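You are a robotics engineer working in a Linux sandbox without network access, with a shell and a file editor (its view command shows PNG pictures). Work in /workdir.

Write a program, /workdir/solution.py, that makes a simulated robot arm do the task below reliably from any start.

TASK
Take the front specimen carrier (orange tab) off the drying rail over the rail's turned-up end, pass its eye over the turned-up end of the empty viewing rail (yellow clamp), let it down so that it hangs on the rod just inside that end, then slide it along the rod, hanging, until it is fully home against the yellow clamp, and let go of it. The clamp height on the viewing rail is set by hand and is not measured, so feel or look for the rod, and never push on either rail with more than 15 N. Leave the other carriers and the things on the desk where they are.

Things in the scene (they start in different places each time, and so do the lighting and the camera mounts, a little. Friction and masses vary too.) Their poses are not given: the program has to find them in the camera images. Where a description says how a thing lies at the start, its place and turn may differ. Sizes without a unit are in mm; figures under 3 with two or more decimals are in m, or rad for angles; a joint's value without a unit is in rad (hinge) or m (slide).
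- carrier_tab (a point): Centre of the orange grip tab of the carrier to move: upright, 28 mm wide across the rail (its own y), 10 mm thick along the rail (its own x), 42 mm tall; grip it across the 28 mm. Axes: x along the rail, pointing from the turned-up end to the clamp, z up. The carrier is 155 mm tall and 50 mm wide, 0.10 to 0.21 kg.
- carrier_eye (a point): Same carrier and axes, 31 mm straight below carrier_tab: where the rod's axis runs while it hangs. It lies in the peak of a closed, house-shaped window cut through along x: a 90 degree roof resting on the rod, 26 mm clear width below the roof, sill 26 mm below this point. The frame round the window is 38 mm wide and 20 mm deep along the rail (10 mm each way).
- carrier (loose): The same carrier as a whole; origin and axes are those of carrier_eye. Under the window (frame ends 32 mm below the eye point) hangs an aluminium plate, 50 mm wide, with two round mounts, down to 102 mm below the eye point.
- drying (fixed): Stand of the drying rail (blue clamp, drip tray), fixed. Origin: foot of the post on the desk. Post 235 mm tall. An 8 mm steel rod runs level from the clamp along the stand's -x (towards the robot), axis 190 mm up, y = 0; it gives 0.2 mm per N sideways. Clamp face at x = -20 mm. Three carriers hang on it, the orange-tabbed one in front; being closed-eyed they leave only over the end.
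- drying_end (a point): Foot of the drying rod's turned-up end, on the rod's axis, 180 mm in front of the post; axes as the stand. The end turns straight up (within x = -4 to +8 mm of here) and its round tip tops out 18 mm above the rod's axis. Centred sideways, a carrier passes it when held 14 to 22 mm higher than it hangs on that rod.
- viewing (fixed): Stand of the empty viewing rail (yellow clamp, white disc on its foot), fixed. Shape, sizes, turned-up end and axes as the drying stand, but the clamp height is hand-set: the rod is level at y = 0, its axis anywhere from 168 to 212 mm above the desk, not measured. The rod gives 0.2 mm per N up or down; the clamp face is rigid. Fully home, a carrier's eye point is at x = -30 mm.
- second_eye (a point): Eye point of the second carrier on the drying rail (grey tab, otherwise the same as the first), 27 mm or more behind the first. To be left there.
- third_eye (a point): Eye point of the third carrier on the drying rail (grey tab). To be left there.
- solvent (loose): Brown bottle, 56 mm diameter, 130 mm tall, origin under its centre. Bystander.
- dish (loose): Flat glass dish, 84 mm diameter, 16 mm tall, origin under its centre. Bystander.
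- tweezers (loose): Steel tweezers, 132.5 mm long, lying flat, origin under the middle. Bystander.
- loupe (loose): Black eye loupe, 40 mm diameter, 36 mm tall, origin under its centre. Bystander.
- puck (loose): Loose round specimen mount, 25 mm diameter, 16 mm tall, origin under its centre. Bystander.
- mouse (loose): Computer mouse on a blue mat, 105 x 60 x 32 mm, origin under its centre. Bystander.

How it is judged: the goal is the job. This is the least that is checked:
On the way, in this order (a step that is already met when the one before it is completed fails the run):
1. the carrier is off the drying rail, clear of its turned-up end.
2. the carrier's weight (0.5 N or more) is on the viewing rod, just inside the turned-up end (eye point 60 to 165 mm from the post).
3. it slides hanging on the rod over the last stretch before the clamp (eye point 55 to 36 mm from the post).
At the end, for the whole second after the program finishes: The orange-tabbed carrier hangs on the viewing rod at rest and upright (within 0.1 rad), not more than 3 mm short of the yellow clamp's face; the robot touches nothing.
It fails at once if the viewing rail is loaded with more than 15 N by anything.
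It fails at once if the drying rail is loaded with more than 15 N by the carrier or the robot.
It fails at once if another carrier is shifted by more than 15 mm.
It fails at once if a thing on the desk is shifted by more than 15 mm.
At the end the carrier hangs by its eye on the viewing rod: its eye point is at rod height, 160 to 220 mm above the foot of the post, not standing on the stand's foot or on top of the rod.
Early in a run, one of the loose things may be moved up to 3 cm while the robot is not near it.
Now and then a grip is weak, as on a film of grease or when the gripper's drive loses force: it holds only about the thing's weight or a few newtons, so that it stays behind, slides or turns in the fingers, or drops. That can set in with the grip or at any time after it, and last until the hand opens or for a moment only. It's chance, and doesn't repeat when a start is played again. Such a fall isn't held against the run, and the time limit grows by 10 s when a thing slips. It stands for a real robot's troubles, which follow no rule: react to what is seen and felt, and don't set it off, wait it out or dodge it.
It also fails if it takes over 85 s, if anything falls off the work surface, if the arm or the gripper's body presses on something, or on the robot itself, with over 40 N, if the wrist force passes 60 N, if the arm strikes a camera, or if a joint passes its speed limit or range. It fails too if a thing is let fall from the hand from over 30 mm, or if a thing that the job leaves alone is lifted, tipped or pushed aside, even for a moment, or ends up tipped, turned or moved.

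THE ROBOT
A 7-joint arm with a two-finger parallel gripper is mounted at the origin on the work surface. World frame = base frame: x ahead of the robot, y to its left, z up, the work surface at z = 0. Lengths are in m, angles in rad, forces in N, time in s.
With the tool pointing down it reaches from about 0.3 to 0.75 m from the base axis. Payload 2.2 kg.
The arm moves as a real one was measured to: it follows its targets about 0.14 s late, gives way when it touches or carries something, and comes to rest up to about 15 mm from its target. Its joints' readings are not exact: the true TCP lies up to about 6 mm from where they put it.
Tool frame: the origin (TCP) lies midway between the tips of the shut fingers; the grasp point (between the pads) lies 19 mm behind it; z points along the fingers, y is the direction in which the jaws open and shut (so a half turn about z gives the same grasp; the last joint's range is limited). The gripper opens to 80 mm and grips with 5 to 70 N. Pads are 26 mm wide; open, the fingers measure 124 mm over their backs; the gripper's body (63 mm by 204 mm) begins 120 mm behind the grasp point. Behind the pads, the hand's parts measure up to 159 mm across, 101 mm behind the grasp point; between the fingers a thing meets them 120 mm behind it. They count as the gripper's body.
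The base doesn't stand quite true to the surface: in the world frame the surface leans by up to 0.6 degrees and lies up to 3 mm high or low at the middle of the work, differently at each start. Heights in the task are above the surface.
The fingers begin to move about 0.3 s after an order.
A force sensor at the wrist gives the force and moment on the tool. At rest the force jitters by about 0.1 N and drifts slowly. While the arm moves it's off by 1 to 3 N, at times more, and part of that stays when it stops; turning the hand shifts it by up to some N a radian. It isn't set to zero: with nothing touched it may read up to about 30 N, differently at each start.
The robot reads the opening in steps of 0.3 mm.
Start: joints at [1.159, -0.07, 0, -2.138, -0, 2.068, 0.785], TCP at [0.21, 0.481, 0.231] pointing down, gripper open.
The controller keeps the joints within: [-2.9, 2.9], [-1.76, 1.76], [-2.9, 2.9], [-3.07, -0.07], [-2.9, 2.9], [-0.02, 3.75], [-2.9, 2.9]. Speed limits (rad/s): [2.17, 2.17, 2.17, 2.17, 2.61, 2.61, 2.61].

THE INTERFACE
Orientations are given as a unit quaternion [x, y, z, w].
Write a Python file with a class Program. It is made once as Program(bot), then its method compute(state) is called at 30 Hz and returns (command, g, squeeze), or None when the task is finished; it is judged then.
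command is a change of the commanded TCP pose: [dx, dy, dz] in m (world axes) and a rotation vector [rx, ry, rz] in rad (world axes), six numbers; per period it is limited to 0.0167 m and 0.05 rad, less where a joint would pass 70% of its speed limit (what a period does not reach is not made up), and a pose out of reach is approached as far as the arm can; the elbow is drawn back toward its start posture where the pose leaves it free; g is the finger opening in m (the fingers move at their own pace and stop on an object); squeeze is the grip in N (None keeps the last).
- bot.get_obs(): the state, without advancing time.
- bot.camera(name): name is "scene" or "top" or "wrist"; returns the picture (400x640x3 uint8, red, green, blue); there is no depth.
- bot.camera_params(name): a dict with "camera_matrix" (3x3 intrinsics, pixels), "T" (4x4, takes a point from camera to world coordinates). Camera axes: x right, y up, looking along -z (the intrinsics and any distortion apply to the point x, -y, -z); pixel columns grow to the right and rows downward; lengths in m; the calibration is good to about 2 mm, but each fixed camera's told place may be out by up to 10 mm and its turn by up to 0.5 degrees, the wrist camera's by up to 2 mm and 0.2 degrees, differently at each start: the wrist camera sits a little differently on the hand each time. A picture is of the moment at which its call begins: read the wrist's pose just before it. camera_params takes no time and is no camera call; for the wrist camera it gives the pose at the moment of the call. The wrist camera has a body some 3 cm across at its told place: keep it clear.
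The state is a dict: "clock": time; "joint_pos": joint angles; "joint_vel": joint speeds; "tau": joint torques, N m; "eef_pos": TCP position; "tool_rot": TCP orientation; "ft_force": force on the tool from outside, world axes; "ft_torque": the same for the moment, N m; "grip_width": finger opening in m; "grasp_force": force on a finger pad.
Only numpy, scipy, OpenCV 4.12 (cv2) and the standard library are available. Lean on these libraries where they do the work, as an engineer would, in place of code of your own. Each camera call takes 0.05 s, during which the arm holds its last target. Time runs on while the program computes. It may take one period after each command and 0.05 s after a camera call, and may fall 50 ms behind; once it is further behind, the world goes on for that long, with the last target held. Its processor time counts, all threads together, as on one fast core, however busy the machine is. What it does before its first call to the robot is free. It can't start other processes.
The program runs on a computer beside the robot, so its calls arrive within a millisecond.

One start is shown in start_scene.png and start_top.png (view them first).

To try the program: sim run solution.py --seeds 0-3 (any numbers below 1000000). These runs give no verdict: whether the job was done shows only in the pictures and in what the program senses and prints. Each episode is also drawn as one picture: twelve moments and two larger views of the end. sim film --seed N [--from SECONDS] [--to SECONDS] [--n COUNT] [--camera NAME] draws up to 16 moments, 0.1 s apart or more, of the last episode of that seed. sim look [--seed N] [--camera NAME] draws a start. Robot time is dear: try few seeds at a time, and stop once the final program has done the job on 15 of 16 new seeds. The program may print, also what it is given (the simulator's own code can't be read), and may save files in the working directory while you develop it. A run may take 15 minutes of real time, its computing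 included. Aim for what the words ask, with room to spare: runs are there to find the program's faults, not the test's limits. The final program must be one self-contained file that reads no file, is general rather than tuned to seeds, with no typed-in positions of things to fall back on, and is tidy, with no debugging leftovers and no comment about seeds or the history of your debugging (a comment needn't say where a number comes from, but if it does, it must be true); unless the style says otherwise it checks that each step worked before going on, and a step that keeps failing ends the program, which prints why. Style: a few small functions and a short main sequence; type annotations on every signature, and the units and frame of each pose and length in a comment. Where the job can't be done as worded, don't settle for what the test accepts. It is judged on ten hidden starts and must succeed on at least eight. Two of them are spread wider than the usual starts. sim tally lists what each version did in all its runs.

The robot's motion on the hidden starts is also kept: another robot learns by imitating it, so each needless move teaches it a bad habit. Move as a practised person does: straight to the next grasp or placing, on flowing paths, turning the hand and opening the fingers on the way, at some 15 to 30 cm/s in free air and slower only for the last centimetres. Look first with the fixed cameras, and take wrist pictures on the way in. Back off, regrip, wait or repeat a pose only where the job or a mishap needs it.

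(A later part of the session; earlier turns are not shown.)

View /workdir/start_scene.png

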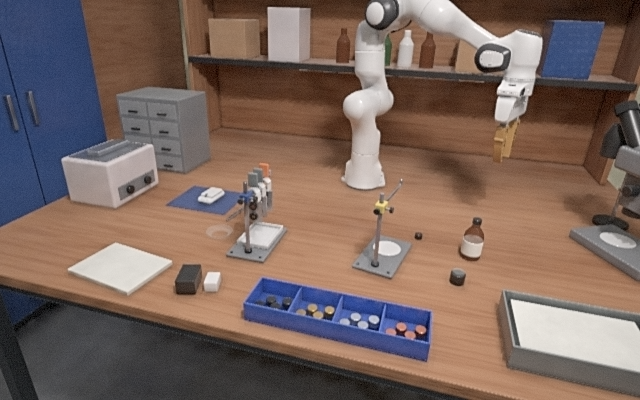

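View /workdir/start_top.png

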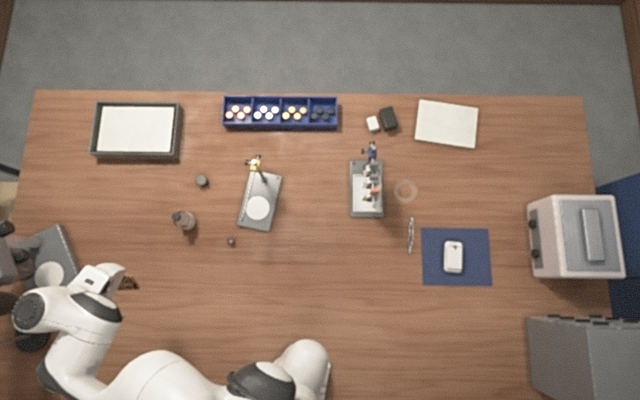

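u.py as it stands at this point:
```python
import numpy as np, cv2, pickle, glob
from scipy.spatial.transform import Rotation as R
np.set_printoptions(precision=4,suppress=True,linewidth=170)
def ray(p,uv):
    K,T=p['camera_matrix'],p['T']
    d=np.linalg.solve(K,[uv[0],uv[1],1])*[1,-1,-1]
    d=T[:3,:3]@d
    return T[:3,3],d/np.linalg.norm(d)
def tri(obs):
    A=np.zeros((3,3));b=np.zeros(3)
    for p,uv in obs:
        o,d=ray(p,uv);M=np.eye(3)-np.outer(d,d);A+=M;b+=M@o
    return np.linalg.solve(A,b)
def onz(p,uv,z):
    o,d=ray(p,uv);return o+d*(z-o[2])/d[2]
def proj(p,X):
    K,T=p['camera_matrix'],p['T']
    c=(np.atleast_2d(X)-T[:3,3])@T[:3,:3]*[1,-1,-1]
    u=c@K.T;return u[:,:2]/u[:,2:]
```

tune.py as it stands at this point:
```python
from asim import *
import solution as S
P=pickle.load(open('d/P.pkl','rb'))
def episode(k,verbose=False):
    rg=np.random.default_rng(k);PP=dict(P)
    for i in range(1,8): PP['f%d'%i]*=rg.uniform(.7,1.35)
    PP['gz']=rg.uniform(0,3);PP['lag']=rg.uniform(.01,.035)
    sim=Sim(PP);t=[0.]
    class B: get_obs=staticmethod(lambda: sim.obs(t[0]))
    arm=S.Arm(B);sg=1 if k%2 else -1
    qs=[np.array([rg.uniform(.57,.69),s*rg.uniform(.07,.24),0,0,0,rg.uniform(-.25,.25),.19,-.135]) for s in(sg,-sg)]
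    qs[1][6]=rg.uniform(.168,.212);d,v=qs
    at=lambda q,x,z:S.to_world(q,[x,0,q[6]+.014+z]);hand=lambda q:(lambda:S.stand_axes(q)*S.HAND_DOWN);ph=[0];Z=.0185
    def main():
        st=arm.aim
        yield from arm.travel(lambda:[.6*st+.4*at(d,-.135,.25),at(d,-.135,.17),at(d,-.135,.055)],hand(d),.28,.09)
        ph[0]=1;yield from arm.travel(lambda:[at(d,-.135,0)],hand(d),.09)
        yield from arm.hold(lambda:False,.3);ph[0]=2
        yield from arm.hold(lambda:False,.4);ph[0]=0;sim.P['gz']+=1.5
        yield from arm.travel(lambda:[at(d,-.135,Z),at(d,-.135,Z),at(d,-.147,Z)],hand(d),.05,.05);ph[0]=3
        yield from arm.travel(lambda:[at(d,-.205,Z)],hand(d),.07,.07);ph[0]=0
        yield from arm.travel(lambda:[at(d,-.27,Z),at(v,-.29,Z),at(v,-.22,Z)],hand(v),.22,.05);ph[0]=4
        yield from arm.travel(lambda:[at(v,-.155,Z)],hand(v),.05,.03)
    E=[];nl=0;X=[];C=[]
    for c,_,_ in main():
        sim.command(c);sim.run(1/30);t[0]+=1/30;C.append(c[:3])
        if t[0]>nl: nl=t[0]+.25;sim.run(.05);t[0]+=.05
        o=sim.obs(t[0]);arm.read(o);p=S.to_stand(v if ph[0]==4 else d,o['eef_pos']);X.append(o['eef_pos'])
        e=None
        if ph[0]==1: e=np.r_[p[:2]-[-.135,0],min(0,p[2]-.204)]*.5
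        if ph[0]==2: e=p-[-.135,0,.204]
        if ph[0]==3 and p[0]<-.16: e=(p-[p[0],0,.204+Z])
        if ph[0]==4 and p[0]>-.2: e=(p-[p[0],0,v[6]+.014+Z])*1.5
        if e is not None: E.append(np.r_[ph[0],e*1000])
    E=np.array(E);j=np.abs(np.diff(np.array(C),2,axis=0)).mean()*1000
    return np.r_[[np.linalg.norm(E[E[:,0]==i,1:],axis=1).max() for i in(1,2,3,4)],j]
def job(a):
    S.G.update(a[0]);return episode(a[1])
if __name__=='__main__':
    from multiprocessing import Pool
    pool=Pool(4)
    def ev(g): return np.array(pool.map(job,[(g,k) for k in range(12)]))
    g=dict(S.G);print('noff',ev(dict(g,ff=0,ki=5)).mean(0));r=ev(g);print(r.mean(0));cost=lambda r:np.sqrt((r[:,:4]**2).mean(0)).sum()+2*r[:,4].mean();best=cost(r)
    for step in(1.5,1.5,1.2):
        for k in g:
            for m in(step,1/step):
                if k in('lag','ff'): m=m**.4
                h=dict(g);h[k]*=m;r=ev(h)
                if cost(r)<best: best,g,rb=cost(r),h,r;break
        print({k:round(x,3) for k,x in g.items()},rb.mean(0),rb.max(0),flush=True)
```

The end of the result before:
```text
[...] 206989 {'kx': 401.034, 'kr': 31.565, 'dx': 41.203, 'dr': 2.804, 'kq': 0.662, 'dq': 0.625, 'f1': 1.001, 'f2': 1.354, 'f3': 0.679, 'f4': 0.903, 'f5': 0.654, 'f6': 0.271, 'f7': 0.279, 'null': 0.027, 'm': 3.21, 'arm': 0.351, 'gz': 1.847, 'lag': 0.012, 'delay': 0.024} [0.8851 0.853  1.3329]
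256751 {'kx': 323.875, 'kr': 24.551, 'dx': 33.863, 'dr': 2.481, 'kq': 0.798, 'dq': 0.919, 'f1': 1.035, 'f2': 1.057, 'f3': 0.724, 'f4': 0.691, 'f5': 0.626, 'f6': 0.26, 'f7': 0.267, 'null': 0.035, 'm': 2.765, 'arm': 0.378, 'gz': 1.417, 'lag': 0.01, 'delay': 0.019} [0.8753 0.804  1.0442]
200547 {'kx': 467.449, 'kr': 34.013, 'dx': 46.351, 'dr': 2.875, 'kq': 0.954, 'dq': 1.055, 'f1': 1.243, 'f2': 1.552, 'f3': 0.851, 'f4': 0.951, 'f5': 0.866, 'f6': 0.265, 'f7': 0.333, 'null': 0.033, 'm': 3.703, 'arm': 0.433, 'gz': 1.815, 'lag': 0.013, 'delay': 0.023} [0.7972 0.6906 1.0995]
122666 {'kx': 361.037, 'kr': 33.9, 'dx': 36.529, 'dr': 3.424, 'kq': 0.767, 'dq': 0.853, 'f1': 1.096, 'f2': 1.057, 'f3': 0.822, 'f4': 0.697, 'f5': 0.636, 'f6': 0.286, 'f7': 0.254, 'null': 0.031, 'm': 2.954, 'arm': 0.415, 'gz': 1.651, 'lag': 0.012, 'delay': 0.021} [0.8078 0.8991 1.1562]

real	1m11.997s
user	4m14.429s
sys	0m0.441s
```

```bash
cd /workdir; python3 - <<'E'
s=open('tune.py').read()
s=s.replace("P=pickle.load(open('d/P.pkl','rb'))","""import v1_ff as F
PS=pickle.load(open('d/PS.pkl','rb'))
G=S.G=F.G;G.update(w0=.015,ff=.8,kp=.6,ki=3.5,ke=3.,lag=.075,lead=.02,rp=.3,ri=2.,vs=.15,kd=.05)
F.JOINT_STIFFNESS=np.array([40,30,50,25,35,25,10.])*.76;F.HAND_STIFFNESS=np.array([400,400,400,33,33,33.]);F.JOINT_FRICTION=np.array([1.15,1.2,.77,.8,.7,.27,.28])
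class A(S.Arm):
    pe=np.zeros(6)
    def order(self):
        move=S.offset((self.aim,self.aim_turn),self.last_aim);self.last_aim=self.aim,self.aim_turn
        fade=self.dt/G['lag'];self.lags=np.exp(-fade)*np.array([[1,0],[fade,1]])@self.lags+move
        self.error=S.offset(self.last_aim,(self.position,self.turn))-self.lags[1]
        error=S.capped(self.error,.005,.03)
        self.trim+=self.dt*np.repeat([G['ki'],G['ri']],3)*error/(1+(self.speed/G['vs'])**2);self.trim=S.capped(self.trim,.016,.04)
        push=self.trim+np.repeat([G['kp'],G['rp']],3)*error+G['lead']*move/self.dt
        push[:3]+=G['kd']*(error-self.pe)[:3]/self.dt;self.pe=error
        if G['ff']: push+=G['ff']*F.friction_lead(self.state['joint_pos'],move/self.dt+G['ke']*error)
        goal=self.aim+push[:3],R.from_rotvec(push[3:])*self.aim_turn
        step=S.capped(S.offset(goal,(self.sent,self.sent_turn)),.0165,.049)
        self.sent,self.sent_turn=self.sent+step[:3],R.from_rotvec(step[3:])*self.sent_turn
        return step,0,0
""").replace("PP=dict(P)","PP=dict(PS[k%8])").replace("rg.uniform(.7,1.35)","rg.uniform(.85,1.2)").replace("PP['gz']=rg.uniform(0,3);PP['lag']=rg.uniform(.01,.035)","PP['delay']+=rg.uniform(0,.015)").replace("S.Arm(B)","A(B)")
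s=s.replace("X.append(o['eef_pos'])","X.append(arm.error[:3].copy())").replace("j=np.abs(np.diff(np.array(C),2,axis=0)).mean()*1000","j=np.linalg.norm(np.diff(np.array(X),axis=0),axis=1).mean()*1000+.2*np.abs(np.diff(np.array(C),2,axis=0)).mean()*1000").replace("+2*r[:,4].mean()","+4*r[:,4].mean()").replace("range(12)","range(16)")
s=s.replace("g=dict(S.G);print('noff',ev(dict(g,ff=0,ki=5)).mean(0));","import sys;g=dict(S.G);print('old',ev(dict(g,ff=0,ki=7,kp=1.6,kd=0,lag=.07)).mean(0));g.update(eval(sys.argv[1]));").replace("for k in g:\n","for k in g:\n            if not g[k] or (not g['ff'] and k in('w0','ke')): continue\n")
open('tune.py','w').write(s)
E
python3 tune.py "{}"; python3 tune.py "dict(ff=0)"
```

```text
old [1.1776 1.2201 1.8339 1.5974 1.204 ]
[1.7377 2.0124 1.263  1.7116 0.9411]
{'w0': 0.01, 'ff': 0.68, 'kp': 0.9, 'ki': 5.25, 'ke': 4.5, 'lag': 0.064, 'lead': 0.013, 'rp': 0.2, 'ri': 3.0, 'vs': 0.1, 'kd': 0.075} [0.6395 0.6366 0.9145 0.7324 1.1438] [1.2712 0.9538 1.4583 1.2176 1.3263]
{'w0': 0.007, 'ff': 0.8, 'kp': 0.9, 'ki': 5.25, 'ke': 6.75, 'lag': 0.064, 'lead': 0.013, 'rp': 0.2, 'ri': 3.0, 'vs': 0.1, 'kd': 0.075} [0.6103 0.4437 0.7797 0.7204 1.1651] [1.0913 0.8572 1.1707 1.2912 1.358 ]
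{'w0': 0.007, 'ff': 0.861, 'kp': 0.9, 'ki': 5.25, 'ke': 6.75, 'lag': 0.064, 'lead': 0.011, 'rp': 0.167, 'ri': 3.0, 'vs': 0.1, 'kd': 0.063} [0.6379 0.4359 0.7167 0.7562 1.1486] [1.123  0.7927 1.112  1.3647 1.3308]
old [1.1776 1.2201 1.8339 1.5974 1.204 ]
[1.4579 1.2933 1.983  1.2314 1.0226]
{'w0': 0.015, 'ff': 0, 'kp': 0.9, 'ki': 5.25, 'ke': 3.0, 'lag': 0.064, 'lead': 0.03, 'rp': 0.2, 'ri': 1.333, 'vs': 0.15, 'kd': 0.075} [0.8578 0.7677 1.153  0.8562 1.1783] [1.4421 1.343  1.7137 1.3113 1.3355]
{'w0': 0.015, 'ff': 0, 'kp': 1.35, 'ki': 7.875, 'ke': 3.0, 'lag': 0.064, 'lead': 0.03, 'rp': 0.133, 'ri': 0.889, 'vs': 0.1, 'kd': 0.075} [0.6984 0.7346 0.883  0.6843 1.2157] [1.0346 1.0911 1.1786 1.0685 1.402 ]
{'w0': 0.015, 'ff': 0, 'kp': 1.35, 'ki': 7.875, 'ke': 3.0, 'lag': 0.064, 'lead': 0.03, 'rp': 0.111, 'ri': 0.741, 'vs': 0.1, 'kd': 0.075} [0.6964 0.729  0.8611 0.6807 1.2151] [1.029  1.079  1.1497 1.0374 1.4017]
```

```bash
cd /workdir; cp solution.py v2.py; python3 - <<'E'
from u import *
import glob
# finger outer edge and tab foot, from pictures
d=pickle.load(open('d/p00_0.pkl','rb'));p,im=d['wrist'];st=d['st'];Rt=R.from_quat(st['tool_rot'])
cv2.imwrite('b.png',cv2.resize(im[210:400,60:560],None,fx=3.5,fy=3.5,interpolation=cv2.INTER_CUBIC)[...,::-1])
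def tool(uv,x,p,st):
    Rt=R.from_quat(st['tool_rot']);o,dv=ray(p,uv);o=Rt.inv().apply(o-st['eef_pos']);dv=Rt.inv().apply(dv);return (o+dv*(x-o[0])/dv[0])*1000
for f in sorted(glob.glob('d/p*.pkl'))[:16]:
    d=pickle.load(open(f,'rb'));p,im=d['wrist'];a=im.astype(float);y=(2*a[...,1]-a[...,0]-a[...,2])/(a.sum(2)+24);y=cv2.GaussianBlur(y,(0,0),1)
    print([int(200+np.argmax(np.diff(y[200:330,c]))) for c in (90,130,170,190,385,400,440,480)])
for uv in [(90,274),(130,257),(170,241),(190,232),(385,234),(400,241),(440,261),(480,283)]: print(tool(uv,.013,p,st),tool(uv,.010,p,st))
log,pics=pickle.load(open('r/234671.pkl','rb'));P=min(pics[1:],key=lambda p:abs(p['st']['clock']-6))
for v,x in[(170+594/5-.5,-.005),(170+493/5-.5,.005),(170+337/5-.5,.005)]: print(tool((280,v),x+.0007,P['p'],P['st']))
E
python3 show.py 339370 l 4.7 5.4 1 | cut -c1-28,80-175
```

View /workdir/b.png

```text
[298, 290, 241, 229, 257, 290, 303, 282]
[282, 267, 247, 231, 274, 314, 328, 310]
[274, 251, 236, 230, 233, 242, 262, 287]
[291, 255, 234, 224, 226, 291, 254, 314]
[262, 247, 233, 227, 242, 246, 268, 297]
[315, 278, 236, 229, 239, 297, 320, 292]
[280, 285, 251, 231, 260, 289, 268, 299]
[272, 254, 238, 231, 269, 245, 328, 298]
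[318, 284, 249, 228, 242, 245, 272, 296]
[321, 288, 233, 227, 229, 238, 255, 322]
[273, 255, 246, 231, 273, 313, 327, 303]
[271, 252, 236, 229, 257, 260, 277, 296]
[292, 263, 241, 233, 262, 285, 293, 238]
[311, 288, 234, 228, 230, 238, 257, 282]
[325, 253, 237, 230, 260, 295, 301, 299]
[268, 251, 246, 229, 276, 304, 327, 321]
[ 13.     -58.8868 -60.4353] [ 10.     -63.3672 -53.5279]
[ 13.     -53.0652 -44.584 ] [ 10.     -57.2196 -36.7888]
[ 13.     -45.1921 -25.8779] [ 10.     -48.9056 -17.0352]
[ 13.     -40.9915 -13.1763] [ 10.     -44.4697  -3.6223]
[ 13.      47.5532 -16.4756] [10.     49.0337 -7.1064]
[ 13.      52.4773 -26.1964] [ 10.      54.2334 -17.3715]
[ 13.      62.9549 -48.9464] [ 10.      65.2978 -41.3955]
[ 13.      70.3776 -67.8359] [ 10.      73.1362 -61.3429]
[ -4.3      2.1661 -35.3229]
[  5.7      2.7517 -38.0039]
[ 5.7    -1.7961  1.7695]
 4.72 [-144.2   -3.0   13.7]push [   3.6    5.6    4.5] F [   0.0    0.0    0.0] 33.8 1 main:403 hold:338
 4.76 [-144.1   -3.3   14.0]push [   1.7    2.6    6.9] F [  -0.2    0.3    0.6] 30.4 3 main:407 travel:331
 4.84 [-142.8    0.8   14.9]push [  -0.6   -4.1    7.9] F [  -0.1    0.1    0.5] 25.8 40 main:407 travel:331
 4.88 [-142.5    1.9   14.9]push [  -1.8   -7.5   10.6] F [  -0.1   -0.1    0.5] 25.8 40 main:407 travel:331
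 4.91 [-142.3    2.3   15.1]push [  -2.8   -9.0   13.7] F [   0.0   -0.5   -0.0] 25.8 40 main:407 travel:331
 4.94 [-142.2    1.9   15.3]push [  -3.6   -8.3   17.2] F [   0.4   -0.9   -1.0] 25.8 40 main:407 travel:331
 4.97 [-142.2    1.1   15.5]push [  -4.3   -6.4   21.1] F [   0.3   -1.2   -1.2] 25.6 22 main:407 travel:331
 5.01 [-142.3    0.1   16.0]push [  -6.0   -1.7   29.1] F [   0.3   -1.0   -1.4] 26.1 14 main:407 travel:331
 5.09 [-142.9   -1.5   19.1]push [  -7.2    1.1   27.7] F [   0.1   -1.0   -1.8] 26.4 12 main:407 travel:331
 5.12 [-143.3   -1.8   20.9]push [  -8.8    2.3   26.6] F [  -0.0   -1.2   -1.9] 24.7 40 main:407 travel:331
 5.16 [-143.8   -1.6   23.2]push [ -10.3    2.2   23.8] F [   0.0   -1.0   -2.1] 24.4 40 main:407 travel:331
 5.19 [-144.4   -1.0   25.8]push [ -12.1    0.7   19.8] F [   0.2   -0.9   -2.1] 24.4 40 main:407 travel:331
 5.22 [-145.1   -0.0   28.4]push [ -14.1   -1.7   14.9] F [   0.4   -0.8   -2.0] 24.4 40 main:407 travel:331
 5.26 [-145.8    1.0   30.8]push [ -19.6   -6.7    4.4] F [   0.4   -0.6   -1.7] 24.4 40 main:407 travel:331
 5.34 [-147.5    2.1   35.8]push [ -21.0   -7.8   -2.0] F [   0.3   -0.3   -1.3] 24.4 40 main:408 travel:331
 5.38 [-148.4    1.7   36.7]push [ -23.2   -7.1   -3.7] F [   0.6   -0.1   -0.8] 24.4 40 main:408 travel:331
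cpu max [0.048, 0.049, 0.056
```

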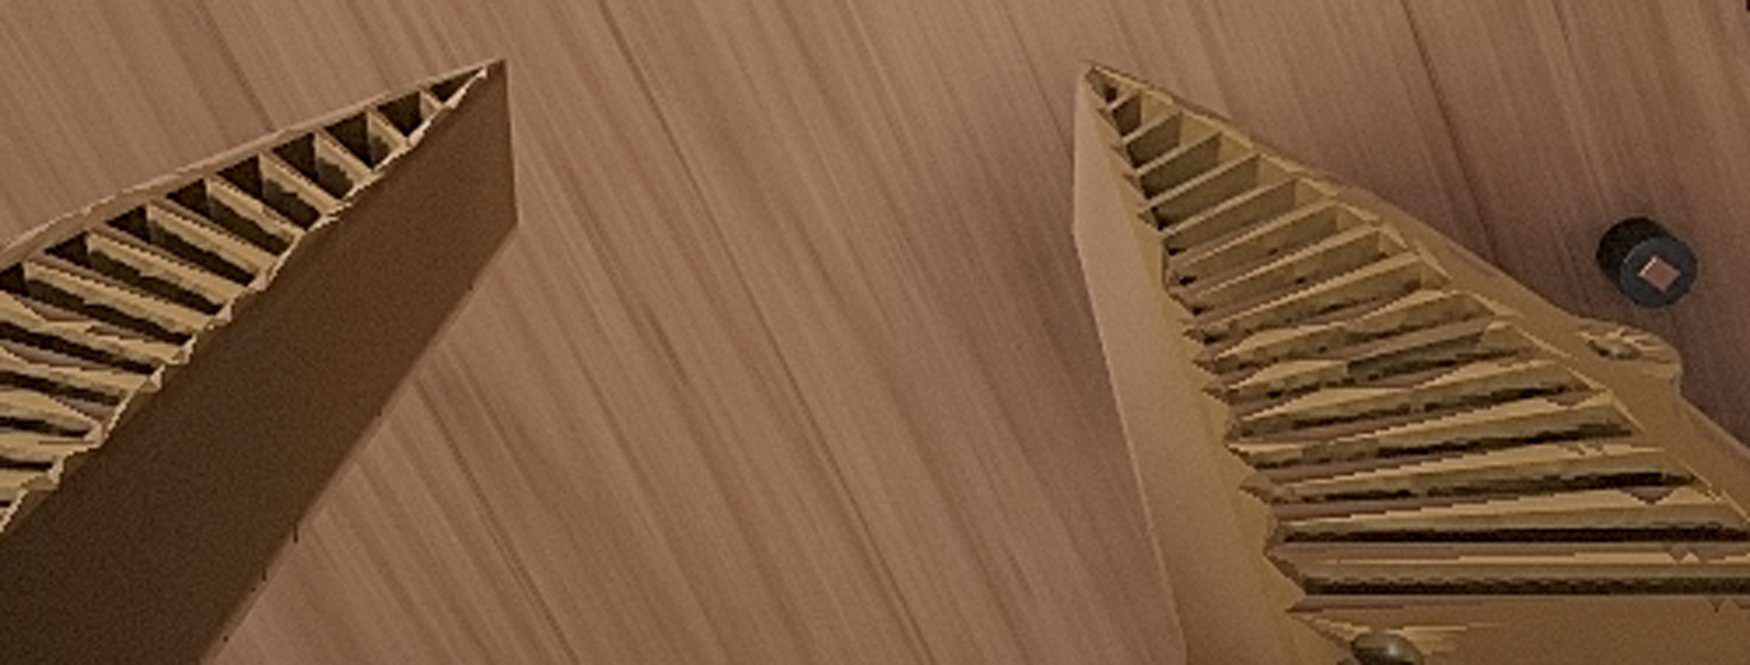

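```bash
cd /workdir; for f in 339370 281803 86216; do python3 replay.py $f 2>/dev/null| grep -v '^ *\[' | awk '$1<8.1' | grep -v 'None, None' | cut -c1-220; done; cat > hv.py <<'E'
from replay import *
r=[]
for f in sys.argv[1:]:
    log,pics=pickle.load(open(f'r/{f}.pkl','rb'));p=[p for p in pics if p['st']['grasp_force']>20][7];v=V(p);hd=hand(p['st'])
    h,a=S.fit_held(v,hd,np.array([.001,0,-.0135,0]),np.array([.002,.0015,.0007,.01]));print(f,h*1000,a)
    o=cv2.resize(p['im'][180:310,230:350],None,fx=4,fy=4,interpolation=cv2.INTER_CUBIC)
    seg=v.project(S.held_outline()[0]@R.from_euler('y',h[3]).as_matrix().T@hd[1].as_matrix().T+hd[1].apply(h[:3])+hd[0])
    cv2.polylines(o,list((((seg-[230,180]+.5)*4-.5)*16).astype(np.int32)),False,(0,255,0),1,cv2.LINE_AA,4);r.append(o)
cv2.imwrite('b.png',np.vstack([np.hstack(r[i:i+4]) for i in range(0,len(r),4)])[...,::-1])
E
python3 hv.py 14339 122666 155041 127638 200547 213818 256751 281803 234671 88298 57332 86216
```

View /workdir/b.png

```text
1.26 [None, (33, 0.79)] [ 625.0 -211.5    0.5   -2.3    0.5 -120.5  190.0  -26.0] [ 659.1   50.8    0.7   -2.8    0.6   76.6  190.0  -30.0   14.5] tip [ 479.7   37.5  190.8] 12.0
1.51 [None, (41, 0.98)] [ 625.2 -212.1   -1.0   -4.8    1.3 -120.8  190.0  -26.0] [ 659.2   50.1   -1.3   -5.8    1.5   75.6  190.0  -30.0   15.6] tip [ 480.0   37.6  188.9] 12.0
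1.76 [None, (56, 0.95)] [ 624.9 -213.1   -1.3   -5.9    0.4 -121.4  190.0  -26.0] [ 658.7   48.8   -1.6   -7.1    0.4   73.1  192.0  -30.0   13.9] tip [ 479.2   37.1  190.5] 3.202482434482535
2.01 [(21, 1.0), (40, 0.8)] [ 622.4 -215.0   -0.8   -7.1    2.6 -122.7  190.0  -26.0] [ 658.0   48.0   -1.2   -6.8    1.5   72.8  191.8  -30.0   11.9] tip [ 478.7   36.2  191.0] 2.9272861290481194
2.26 [(40, 0.82), (39, 0.87)] [ 621.7 -215.4   -0.4  -14.2   -1.2 -127.7  189.9  -26.0] [ 657.6   47.1   -0.6   -9.4   -0.3   71.9  192.8  -30.0   10.5] tip [ 477.8   35.9  192.1] 2.0076923401194797
2.51 [(42, 0.79), (52, 0.92)] [ 621.5 -215.6   -0.1  -12.4    0.9 -128.7  189.9  -26.0] [ 657.1   46.3   -0.1   -9.5   -0.7   71.3  193.0  -30.0    9.2] tip [ 477.3   35.3  192.8] 1.4891118214955343
2.76 [(46, 0.7), (62, 0.98)] [ 621.6 -215.7    0.4  -10.1    2.9 -128.3  189.9  -26.0] [ 657.3   45.7    0.4   -7.3    1.8   70.9  192.2  -30.0    8.8] tip [ 477.9   34.4  192.9] 1.1477547878620786
3.01 [(47, 0.72), (63, 0.98)] [ 621.5 -214.8    0.0   -8.7    3.1 -128.9  189.9  -26.0] [ 657.2   46.4   -0.5   -6.3    2.2   70.0  191.9  -30.0   10.0] tip [ 478.0   35.1  191.8] 0.9082829498554806
3.26 [(59, 0.73), (48, 0.98)] [ 621.9 -214.5   -1.7   -8.0    3.5 -129.1  189.8  -26.0] [ 657.7   47.3   -1.6   -5.7    1.8   70.0  192.3  -30.0   10.6] tip [ 478.4   35.8  191.1] 0.84286970362776
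3.51 [(59, 0.71), (43, 0.88)] [ 622.1 -214.6   -2.1   -8.0    3.5 -128.7  189.8  -26.0] [ 657.9   47.3   -2.3   -5.8    1.3   70.3  192.5  -30.0    9.9] tip [ 478.6   35.8  190.4] 0.8149910359870333
3.76 [(51, 0.71), (39, 1.0)] [ 622.5 -214.3   -2.5   -7.5    3.7 -128.2  189.8  -26.0] [ 658.3   47.7   -2.6   -5.3    1.3   70.3  192.6  -30.0    9.6] tip [ 478.9   36.1  190.2] 0.797818150796804
4.01 [(50, 0.66), (38, 0.87)] [ 622.6 -214.4   -2.6   -7.7    3.2 -127.7  189.8  -26.0] [ 658.5   47.8   -3.0   -5.3    1.0   70.4  192.7  -30.0    9.6] tip [ 479.0   36.2  189.9] 0.7794324500948405
4.26 [(49, 0.65), (31, 1.0)] [ 622.8 -214.1   -2.5   -7.5    2.6 -127.7  189.8  -26.0] [ 658.7   48.2   -3.1   -5.3    0.6   70.3  192.7  -30.0    9.1] tip [ 479.2   36.5  189.7] 0.7685703256280522
4.51 [None, (37, 1.0)] [ 622.8 -214.1   -2.6   -7.6    2.6 -127.7  189.8  -26.0] [ 658.7   48.2   -3.3   -5.3    0.5   70.2  192.7  -30.0    9.0] tip [ 479.1   36.6  189.5] 0.7574604222847471
4.76 [None, (34, 0.76)] [ 622.8 -214.0   -2.6   -7.6    2.5 -127.7  189.8  -26.0] [ 658.6   48.4   -3.3   -5.3    0.4   70.2  192.7  -30.0    9.0] tip [ 479.0   36.8  189.5] 0.750856688276425
5.01 [None, (38, 0.84)] [ 622.8 -214.0   -2.6   -7.6    2.6 -127.8  189.8  -26.0] [ 658.7   48.5   -3.4   -5.2    0.5   70.1  192.8  -30.0    8.9] tip [ 479.1   37.0  189.5] 0.7426656582428595
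5.26 [None, (40, 0.97)] [ 622.7 -213.8   -2.6   -7.5    2.7 -127.9  189.8  -26.0] [ 658.5   48.8   -3.4   -5.0    0.6   70.0  192.8  -30.0    9.1] tip [ 479.0   37.2  189.5] 0.7367428830033179
5.51 [None, (38, 1.0)] [ 622.6 -213.9   -2.5   -7.6    2.6 -127.9  189.8  -26.0] [ 658.4   48.7   -3.3   -5.4    0.5   70.0  192.8  -30.0    9.2] tip [ 478.9   37.2  189.5] 0.7332769672983444
5.76 [None, (38, 1.0)] [ 622.6 -213.9   -2.6   -7.6    2.6 -127.9  189.8  -26.0] [ 658.3   48.7   -3.4   -5.3    0.6   70.0  192.8  -30.0    9.1] tip [ 478.8   37.1  189.4] 0.7285528555889274
6.01 [None, (35, 0.89)] [ 622.6 -214.0   -2.5   -7.7    2.7 -128.4  189.8  -26.0] [ 658.4   48.5   -3.3   -5.5    0.7   69.1  192.7  -30.0    9.1] tip [ 478.9   37.1  189.6] 0.7260253753833741
6.26 [None, (35, 0.86)] [ 622.5 -214.1   -2.6   -7.6    2.7 -128.9  189.8  -26.0] [ 658.3   48.4   -3.4   -5.3    0.7   68.4  192.8  -30.0    9.0] tip [ 478.8   37.1  189.5] 0.7226055928833837
6.51 [None, (28, 1.0)] [ 622.5 -213.8   -2.2   -7.2    2.8 -129.3  189.8  -26.0] [ 658.2   48.8   -2.9   -4.5    0.8   67.8  192.8  -30.0    9.3] tip [ 478.7   37.5  190.0] 0.7218121565083376
6.76 [None, (21, 1.0)] [ 622.8 -213.7   -2.1   -6.9    2.9 -129.2  189.8  -26.0] [ 658.6   49.0   -2.7   -4.0    0.8   68.0  192.8  -30.0    9.4] tip [ 479.1   37.5  190.3] 0.7214942892773221
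7.01 [None, (24, 1.0)] [ 622.9 -213.6   -2.2   -5.3    3.2 -127.9  189.8  -26.0] [ 658.8   49.1   -3.0   -1.2    1.4   70.0  192.7  -30.0    9.5] tip [ 479.5   36.8  190.0] 0.7041096187092308
7.26 [None, (29, 0.83)] [ 622.7 -213.6   -2.0   -6.5    3.3 -129.5  189.8  -26.0] [ 658.5   49.0   -2.6   -3.4    1.6   67.8  192.6  -30.0    9.4] tip [ 479.2   37.5  190.3] 0.6993590146393827
7.51 [None, (43, 0.84)] [ 622.6 -213.4   -2.2   -6.8    4.1 -128.5  189.8  -26.0] [ 658.3   49.3   -2.9   -3.9    3.0   69.3  192.5  -30.0    9.4] tip [ 479.3   37.6  190.2] 0.6791042815953823
7.76 [None, (53, 0.94)] [ 622.8 -213.3   -2.3   -7.0    4.5 -127.1  189.8  -26.0] [ 658.6   49.5   -3.0   -4.4    3.6   71.2  192.4  -30.0    9.3] tip [ 479.7   37.6  190.1] 0.6575199128102398
8.01 [None, (55, 0.96)] [ 622.8 -213.3   -2.2   -7.1    4.0 -127.2  189.8  -26.0] [ 658.6   49.5   -2.8   -4.4    2.8   71.1  192.5  -30.0    9.4] tip [ 479.5   37.6  190.2] 0.6449328600943527
1.26 [None, (41, 0.98)] [ 612.1 -223.4   -2.0    3.0   -1.5  120.8  190.0 -138.0] [ 624.6   47.9   -2.6    3.7   -1.8   85.1  190.0  -30.0   15.5] tip [ 445.0   31.9  187.1] 12.0
1.51 [None, (59, 0.85)] [ 611.9 -223.7   -2.0    5.2    2.2  121.1  190.0 -138.0] [ 624.4   47.6   -2.5    6.4    2.7   85.3  207.0  -30.0   14.6] tip [ 445.7   31.0  205.0] 2.3755569313751983
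1.76 [(15, 0.87), (68, 0.91)] [ 610.8 -225.7   -1.3    0.7    2.9  134.7  190.0 -138.0] [ 623.5   47.4   -2.1    0.6    3.4   84.7  206.2  -30.0   11.5] tip [ 444.8   32.1  204.7] 2.2024222515172998
2.01 [(22, 0.91), (59, 0.85)] [ 609.7 -226.3   -0.1    2.0    4.5  136.2  190.0 -138.0] [ 622.6   45.9   -1.3    4.4    4.6   83.2  205.1  -30.0    7.8] tip [ 444.3   30.1  204.6] 1.8093830698759568
2.26 [(36, 0.83), (53, 0.81)] [ 609.4 -225.4    0.8    1.8    5.8  134.7  190.0 -138.0] [ 622.4   46.1   -0.8    2.3    6.1   81.2  205.5  -30.0    7.6] tip [ 444.3   31.1  205.8] 1.3891489851205057
2.51 [(48, 0.81), (54, 0.89)] [ 608.5 -226.0    1.6   -2.5    3.5  130.4  190.0 -146.4] [ 622.2   44.7    0.6   -2.3    3.4   77.9  207.4  -30.0    3.6] tip [ 443.4   31.2  208.6] 1.0434496541923448
2.76 [(48, 0.58), (57, 1.0)] [ 608.6 -225.4    1.5   -4.7    3.8  131.6  189.9 -146.6] [ 622.1   44.9    0.9   -3.9    2.3   77.3  208.2  -30.0    4.7] tip [ 443.0   31.8  209.5] 0.861967217345945
3.01 [(44, 0.66), (49, 0.96)] [ 608.7 -225.8    1.7   -4.7    4.0  132.9  189.9 -146.5] [ 622.6   44.4    1.0   -4.5    2.6   77.2  208.4  -30.0    3.5] tip [ 443.6   31.5  209.9] 0.7775807399689187
3.26 [(50, 0.74), (42, 1.0)] [ 609.4 -226.2    2.2   -3.6    2.4  133.0  189.9 -146.6] [ 623.3   44.0    1.4   -4.3    2.0   77.2  208.4  -30.0    2.1] tip [ 444.2   31.0  210.1] 0.7490943883423764
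3.51 [(50, 0.74), (34, 0.94)] [ 609.7 -226.3    2.4   -3.5    3.1  133.5  189.9 -146.6] [ 623.7   43.9    1.3   -4.7    2.3   77.7  208.3  -30.0    1.5] tip [ 444.7   30.9  210.0] 0.7368504344206682
3.76 [(50, 0.6), (27, 0.96)] [ 610.1 -226.5    2.2   -3.1    2.7  133.7  189.9 -146.6] [ 623.9   43.9    1.3   -4.9    2.2   77.9  208.3  -30.0    1.4] tip [ 444.9   30.9  210.0] 0.7297120734368802
4.01 [(42, 0.64), (22, 1.0)] [ 610.2 -226.3    2.0   -2.7    3.0  133.5  189.9 -146.6] [ 624.1   44.0    1.3   -4.8    2.6   77.4  208.2  -30.0    1.1] tip [ 445.1   31.2  210.0] 0.7253266871885293
4.26 [(43, 0.58), (21, 0.9)] [ 610.4 -226.3    1.9   -2.6    3.1  134.0  189.9 -146.6] [ 624.3   44.0    1.4   -4.8    2.8   77.5  208.2  -30.0    1.0] tip [ 445.3   31.1  210.0] 0.7219632849991373
4.51 [None, (19, 0.95)] [ 610.4 -226.3    1.9   -2.6    3.2  133.9  189.9 -146.6] [ 624.2   44.1    1.5   -4.9    3.0   77.3  208.2  -30.0    0.9] tip [ 445.3   31.2  210.2] 0.7203849574650137
4.76 [None, (22, 0.91)] [ 610.4 -226.3    1.9   -2.6    3.2  133.8  189.9 -146.6] [ 624.3   44.1    1.5   -5.1    3.0   77.2  208.1  -30.0    0.9] tip [ 445.4   31.3  210.2] 0.7180529719508996
5.01 [None, (22, 0.91)] [ 610.4 -226.2    2.0   -2.6    3.3  133.8  189.9 -146.6] [ 624.4   44.1    1.5   -5.3    3.2   77.3  208.1  -30.0    0.9] tip [ 445.5   31.4  210.2] 0.7163959313408996
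5.26 [None, (25, 1.0)] [ 610.3 -226.2    1.9   -2.7    3.2  133.9  189.9 -146.6] [ 624.2   44.2    1.5   -5.8    3.2   77.6  208.1  -30.0    0.9] tip [ 445.3   31.5  210.1] 0.7144264035561078
5.51 [None, (25, 1.0)] [ 610.3 -226.2    1.9   -2.8    3.3  133.9  189.9 -146.6] [ 624.2   44.2    1.5   -6.1    3.3   77.6  208.0  -30.0    0.8] tip [ 445.4   31.6  210.1] 0.7130748926433313
5.76 [None, (23, 1.0)] [ 610.3 -226.3    1.9   -2.8    3.4  133.6  189.9 -146.6] [ 624.1   44.1    1.4   -6.4    3.5   77.0  208.0  -30.0    0.7] tip [ 445.3   31.6  210.0] 0.7117532907682312
6.01 [None, (18, 0.94)] [ 610.3 -226.3    1.8   -2.8    3.4  133.2  189.9 -146.6] [ 624.1   44.1    1.2   -6.4    3.7   76.3  208.0  -30.0    0.7] tip [ 445.3   31.8  209.9] 0.7115983527434074
6.26 [None, (17, 1.0)] [ 610.2 -226.3    1.7   -2.8    3.4  132.4  189.9 -146.6] [ 624.1   44.1    1.1   -6.3    3.6   74.8  208.0  -30.0    0.6] tip [ 445.2   32.0  209.8] 0.7114366699268495
6.51 [None, (14, 1.0)] [ 610.3 -226.3    1.5   -2.8    3.4  131.9  189.9 -146.6] [ 624.2   44.1    0.8   -6.3    3.6   74.1  208.1  -30.0    0.4] tip [ 445.4   32.1  209.5] 0.7110478351667894
6.76 [None, (18, 1.0)] [ 610.3 -226.1    1.5   -2.7    3.5  131.3  189.9 -146.6] [ 624.2   44.4    0.6   -5.9    3.7   73.2  208.1  -30.0    0.4] tip [ 445.3   32.5  209.4] 0.7073889923157236
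7.01 [None, (16, 1.0)] [ 610.5 -226.0    1.4   -2.7    3.5  131.0  189.9 -146.6] [ 624.5   44.6    0.5   -5.8    3.7   72.8  208.1  -30.0    0.5] tip [ 445.6   32.8  209.2] 0.7061300233877568
7.26 [None, (25, 1.0)] [ 610.3 -225.5    1.3   -2.4    1.5  132.0  189.9 -146.6] [ 624.2   45.2    0.5   -5.4    0.3   73.9  208.0  -30.0    0.6] tip [ 444.7   33.0  208.6] 0.6912393012268464
7.51 [None, (30, 1.0)] [ 610.3 -225.2    1.5   -1.4    1.0  133.4  189.9 -146.6] [ 624.1   45.6    0.7   -3.5   -0.5   76.0  208.1  -30.0    0.6] tip [ 444.5   32.7  208.8] 0.6749392778044
7.76 [None, (40, 0.93)] [ 610.0 -224.9    1.9    0.3    1.1  134.2  189.9 -146.6] [ 623.7   46.1    1.4   -0.2   -0.5   77.0  208.4  -30.0    0.4] tip [ 444.2   32.3  209.7] 0.6361525701713133
8.01 [None, (53, 0.94)] [ 610.0 -224.9    2.4    0.6    0.8  134.4  189.9 -146.6] [ 623.6   46.2    2.0    0.6   -1.0   77.3  208.5  -30.0    0.3] tip [ 444.0   32.1  210.4] 0.6134311660912993
1.00 [(37, 0.78), None] [ 653.2  264.9    2.7   -6.5   -0.8 -174.7  190.0 -130.0] [ 646.1 -103.9    2.2   -5.4   -0.7  -82.3  190.0  -30.0   19.9] tip [ 466.6  -88.1  192.0] 12.0
1.25 [(41, 0.66), None] [ 653.1  263.4    2.8   -6.0    0.5 -177.3  190.0 -135.1] [ 646.0 -105.1    2.2   -5.0    0.4  -82.5  190.0  -30.0   18.0] tip [ 466.7  -89.3  192.3] 12.0
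1.50 [(41, 0.68), None] [ 652.9  263.3    3.0   -5.8    2.0 -180.0  189.9 -135.3] [ 645.8 -105.2    2.4   -4.8    1.5  -83.5  190.0  -30.0   18.0] tip [ 466.8  -89.3  192.6] 12.0
1.75 [(48, 0.75), (21, 1.0)] [ 653.2  261.9    1.8    0.1    3.3 -183.2  189.9 -135.3] [ 643.6 -103.8    0.4   -0.1    2.6  -71.2  190.0  -30.0   16.0] tip [ 464.6  -91.0  190.9] 12.0
2.00 [(52, 0.73), (21, 0.9)] [ 653.9  261.2    1.9    2.8    3.0 -188.7  189.9 -135.3] [ 643.4 -104.8    0.0    2.3    1.8  -76.6  190.0  -30.0   14.3] tip [ 464.3  -91.5  190.3] 12.0
2.25 [(52, 0.69), (17, 1.0)] [ 654.5  260.9    1.0    4.0    3.3 -190.2  189.9 -135.2] [ 643.3 -105.5   -1.0    3.5    1.9  -77.1  190.0  -30.0   13.0] tip [ 464.2  -92.3  189.3] 12.0
2.50 [(48, 0.75), None] [ 654.9  261.1    1.0    5.0    3.0 -190.0  189.9 -135.1] [ 643.6 -105.4   -1.0    4.2    1.6  -76.7  190.0  -30.0   12.8] tip [ 464.4  -92.4  189.3] 12.0
2.75 [(50, 0.76), None] [ 654.8  261.1    1.2    5.2    4.3 -190.0  189.8 -134.7] [ 643.5 -105.4   -1.0    4.3    2.5  -77.0  190.0  -30.0   12.8] tip [ 464.5  -92.4  189.4] 12.0
3.00 [(48, 0.6), None] [ 655.0  261.4    1.2    5.5    4.4 -190.0  189.8 -134.8] [ 643.6 -105.2   -1.0    4.5    2.6  -77.1  190.0  -30.0   12.5] tip [ 464.6  -92.3  189.4] 12.0
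6.00 [None, (16, 1.0)] [ 655.2  262.0    0.9    5.3    4.2 -189.1  189.8 -134.8] [ 644.1 -103.9   -1.3    3.7    1.5  -73.9  190.0  -30.0   12.4] tip [ 464.8  -91.3  189.0] 12.0
6.25 [None, (18, 0.94)] [ 655.3  262.1    0.8    5.0    4.3 -188.8  189.8 -134.8] [ 644.3 -103.7   -1.3    2.7    1.8  -73.3  190.0  -30.0   12.4] tip [ 465.1  -91.0  189.1] 12.0
6.50 [None, (28, 1.0)] [ 655.4  262.3    0.9    4.7    5.7 -188.1  189.8 -134.8] [ 644.3 -103.4   -1.3    1.8    5.5  -73.1  193.7  -30.0   12.4] tip [ 465.9  -90.7  193.4] 2.5579238976625978
6.75 [None, (32, 0.88)] [ 655.2  262.1    1.2    5.7    5.8 -188.6  189.8 -134.8] [ 644.2 -103.5   -0.6    4.6    5.7  -74.2  192.9  -30.0   12.4] tip [ 465.7  -91.1  193.4] 2.3217302525642505
7.00 [None, (36, 0.78)] [ 655.1  261.9    1.4    6.0    6.1 -187.2  189.8 -134.8] [ 644.0 -103.7   -0.2    5.5    6.1  -72.1  192.2  -30.0   12.3] tip [ 465.6  -91.8  193.2] 1.778278975177026
7.25 [None, (49, 0.88)] [ 655.2  261.8    1.1    6.9    7.2 -186.7  189.8 -134.8] [ 644.1 -103.9   -0.8    8.5    8.3  -71.6  190.9  -30.0   12.2] tip [ 466.0  -92.7  191.5] 1.3638407289439254
7.50 [None, (53, 0.92)] [ 655.4  261.7    0.9    6.8    7.1 -186.5  189.8 -134.8] [ 644.4 -104.0   -1.2    8.2    8.1  -71.2  191.1  -30.0   12.1] tip [ 466.3  -92.9  191.3] 1.2280914070612232
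7.75 [None, (55, 0.87)] [ 655.5  261.8    0.8    6.9    6.9 -187.0  189.8 -134.8] [ 644.5 -103.9   -1.4    8.3    7.8  -71.9  191.2  -30.0   12.0] tip [ 466.4  -92.6  191.2] 1.142218816875679
14339 [   2.5    0.7  -13.4   -1.4] 0.3333333333333333
122666 [   1.8    0.5  -13.5    3.8] 0.43333333333333335
155041 [   0.9    0.9  -14.0   13.8] 0.7
127638 [   1.3   -1.4  -14.0    7.1] 0.7
200547 [   9.6   -0.9  -14.1    2.3] 0.6
213818 [  -3.0   -1.1  -13.4    9.1] 0.3333333333333333
256751 [   9.8   -0.8  -14.2   12.7] 0.9
281803 [  -0.7   -1.6  -13.9   15.3] 0.7
234671 [   1.3   -0.6  -13.8    3.9] 0.7
88298 [   1.6   -1.9  -14.0    7.7] 0.8666666666666667
57332 [   3.1    1.4  -13.5   -6.2] 0.7
86216 [  -1.3    0.8  -14.1   13.4] 0.5666666666666667
```

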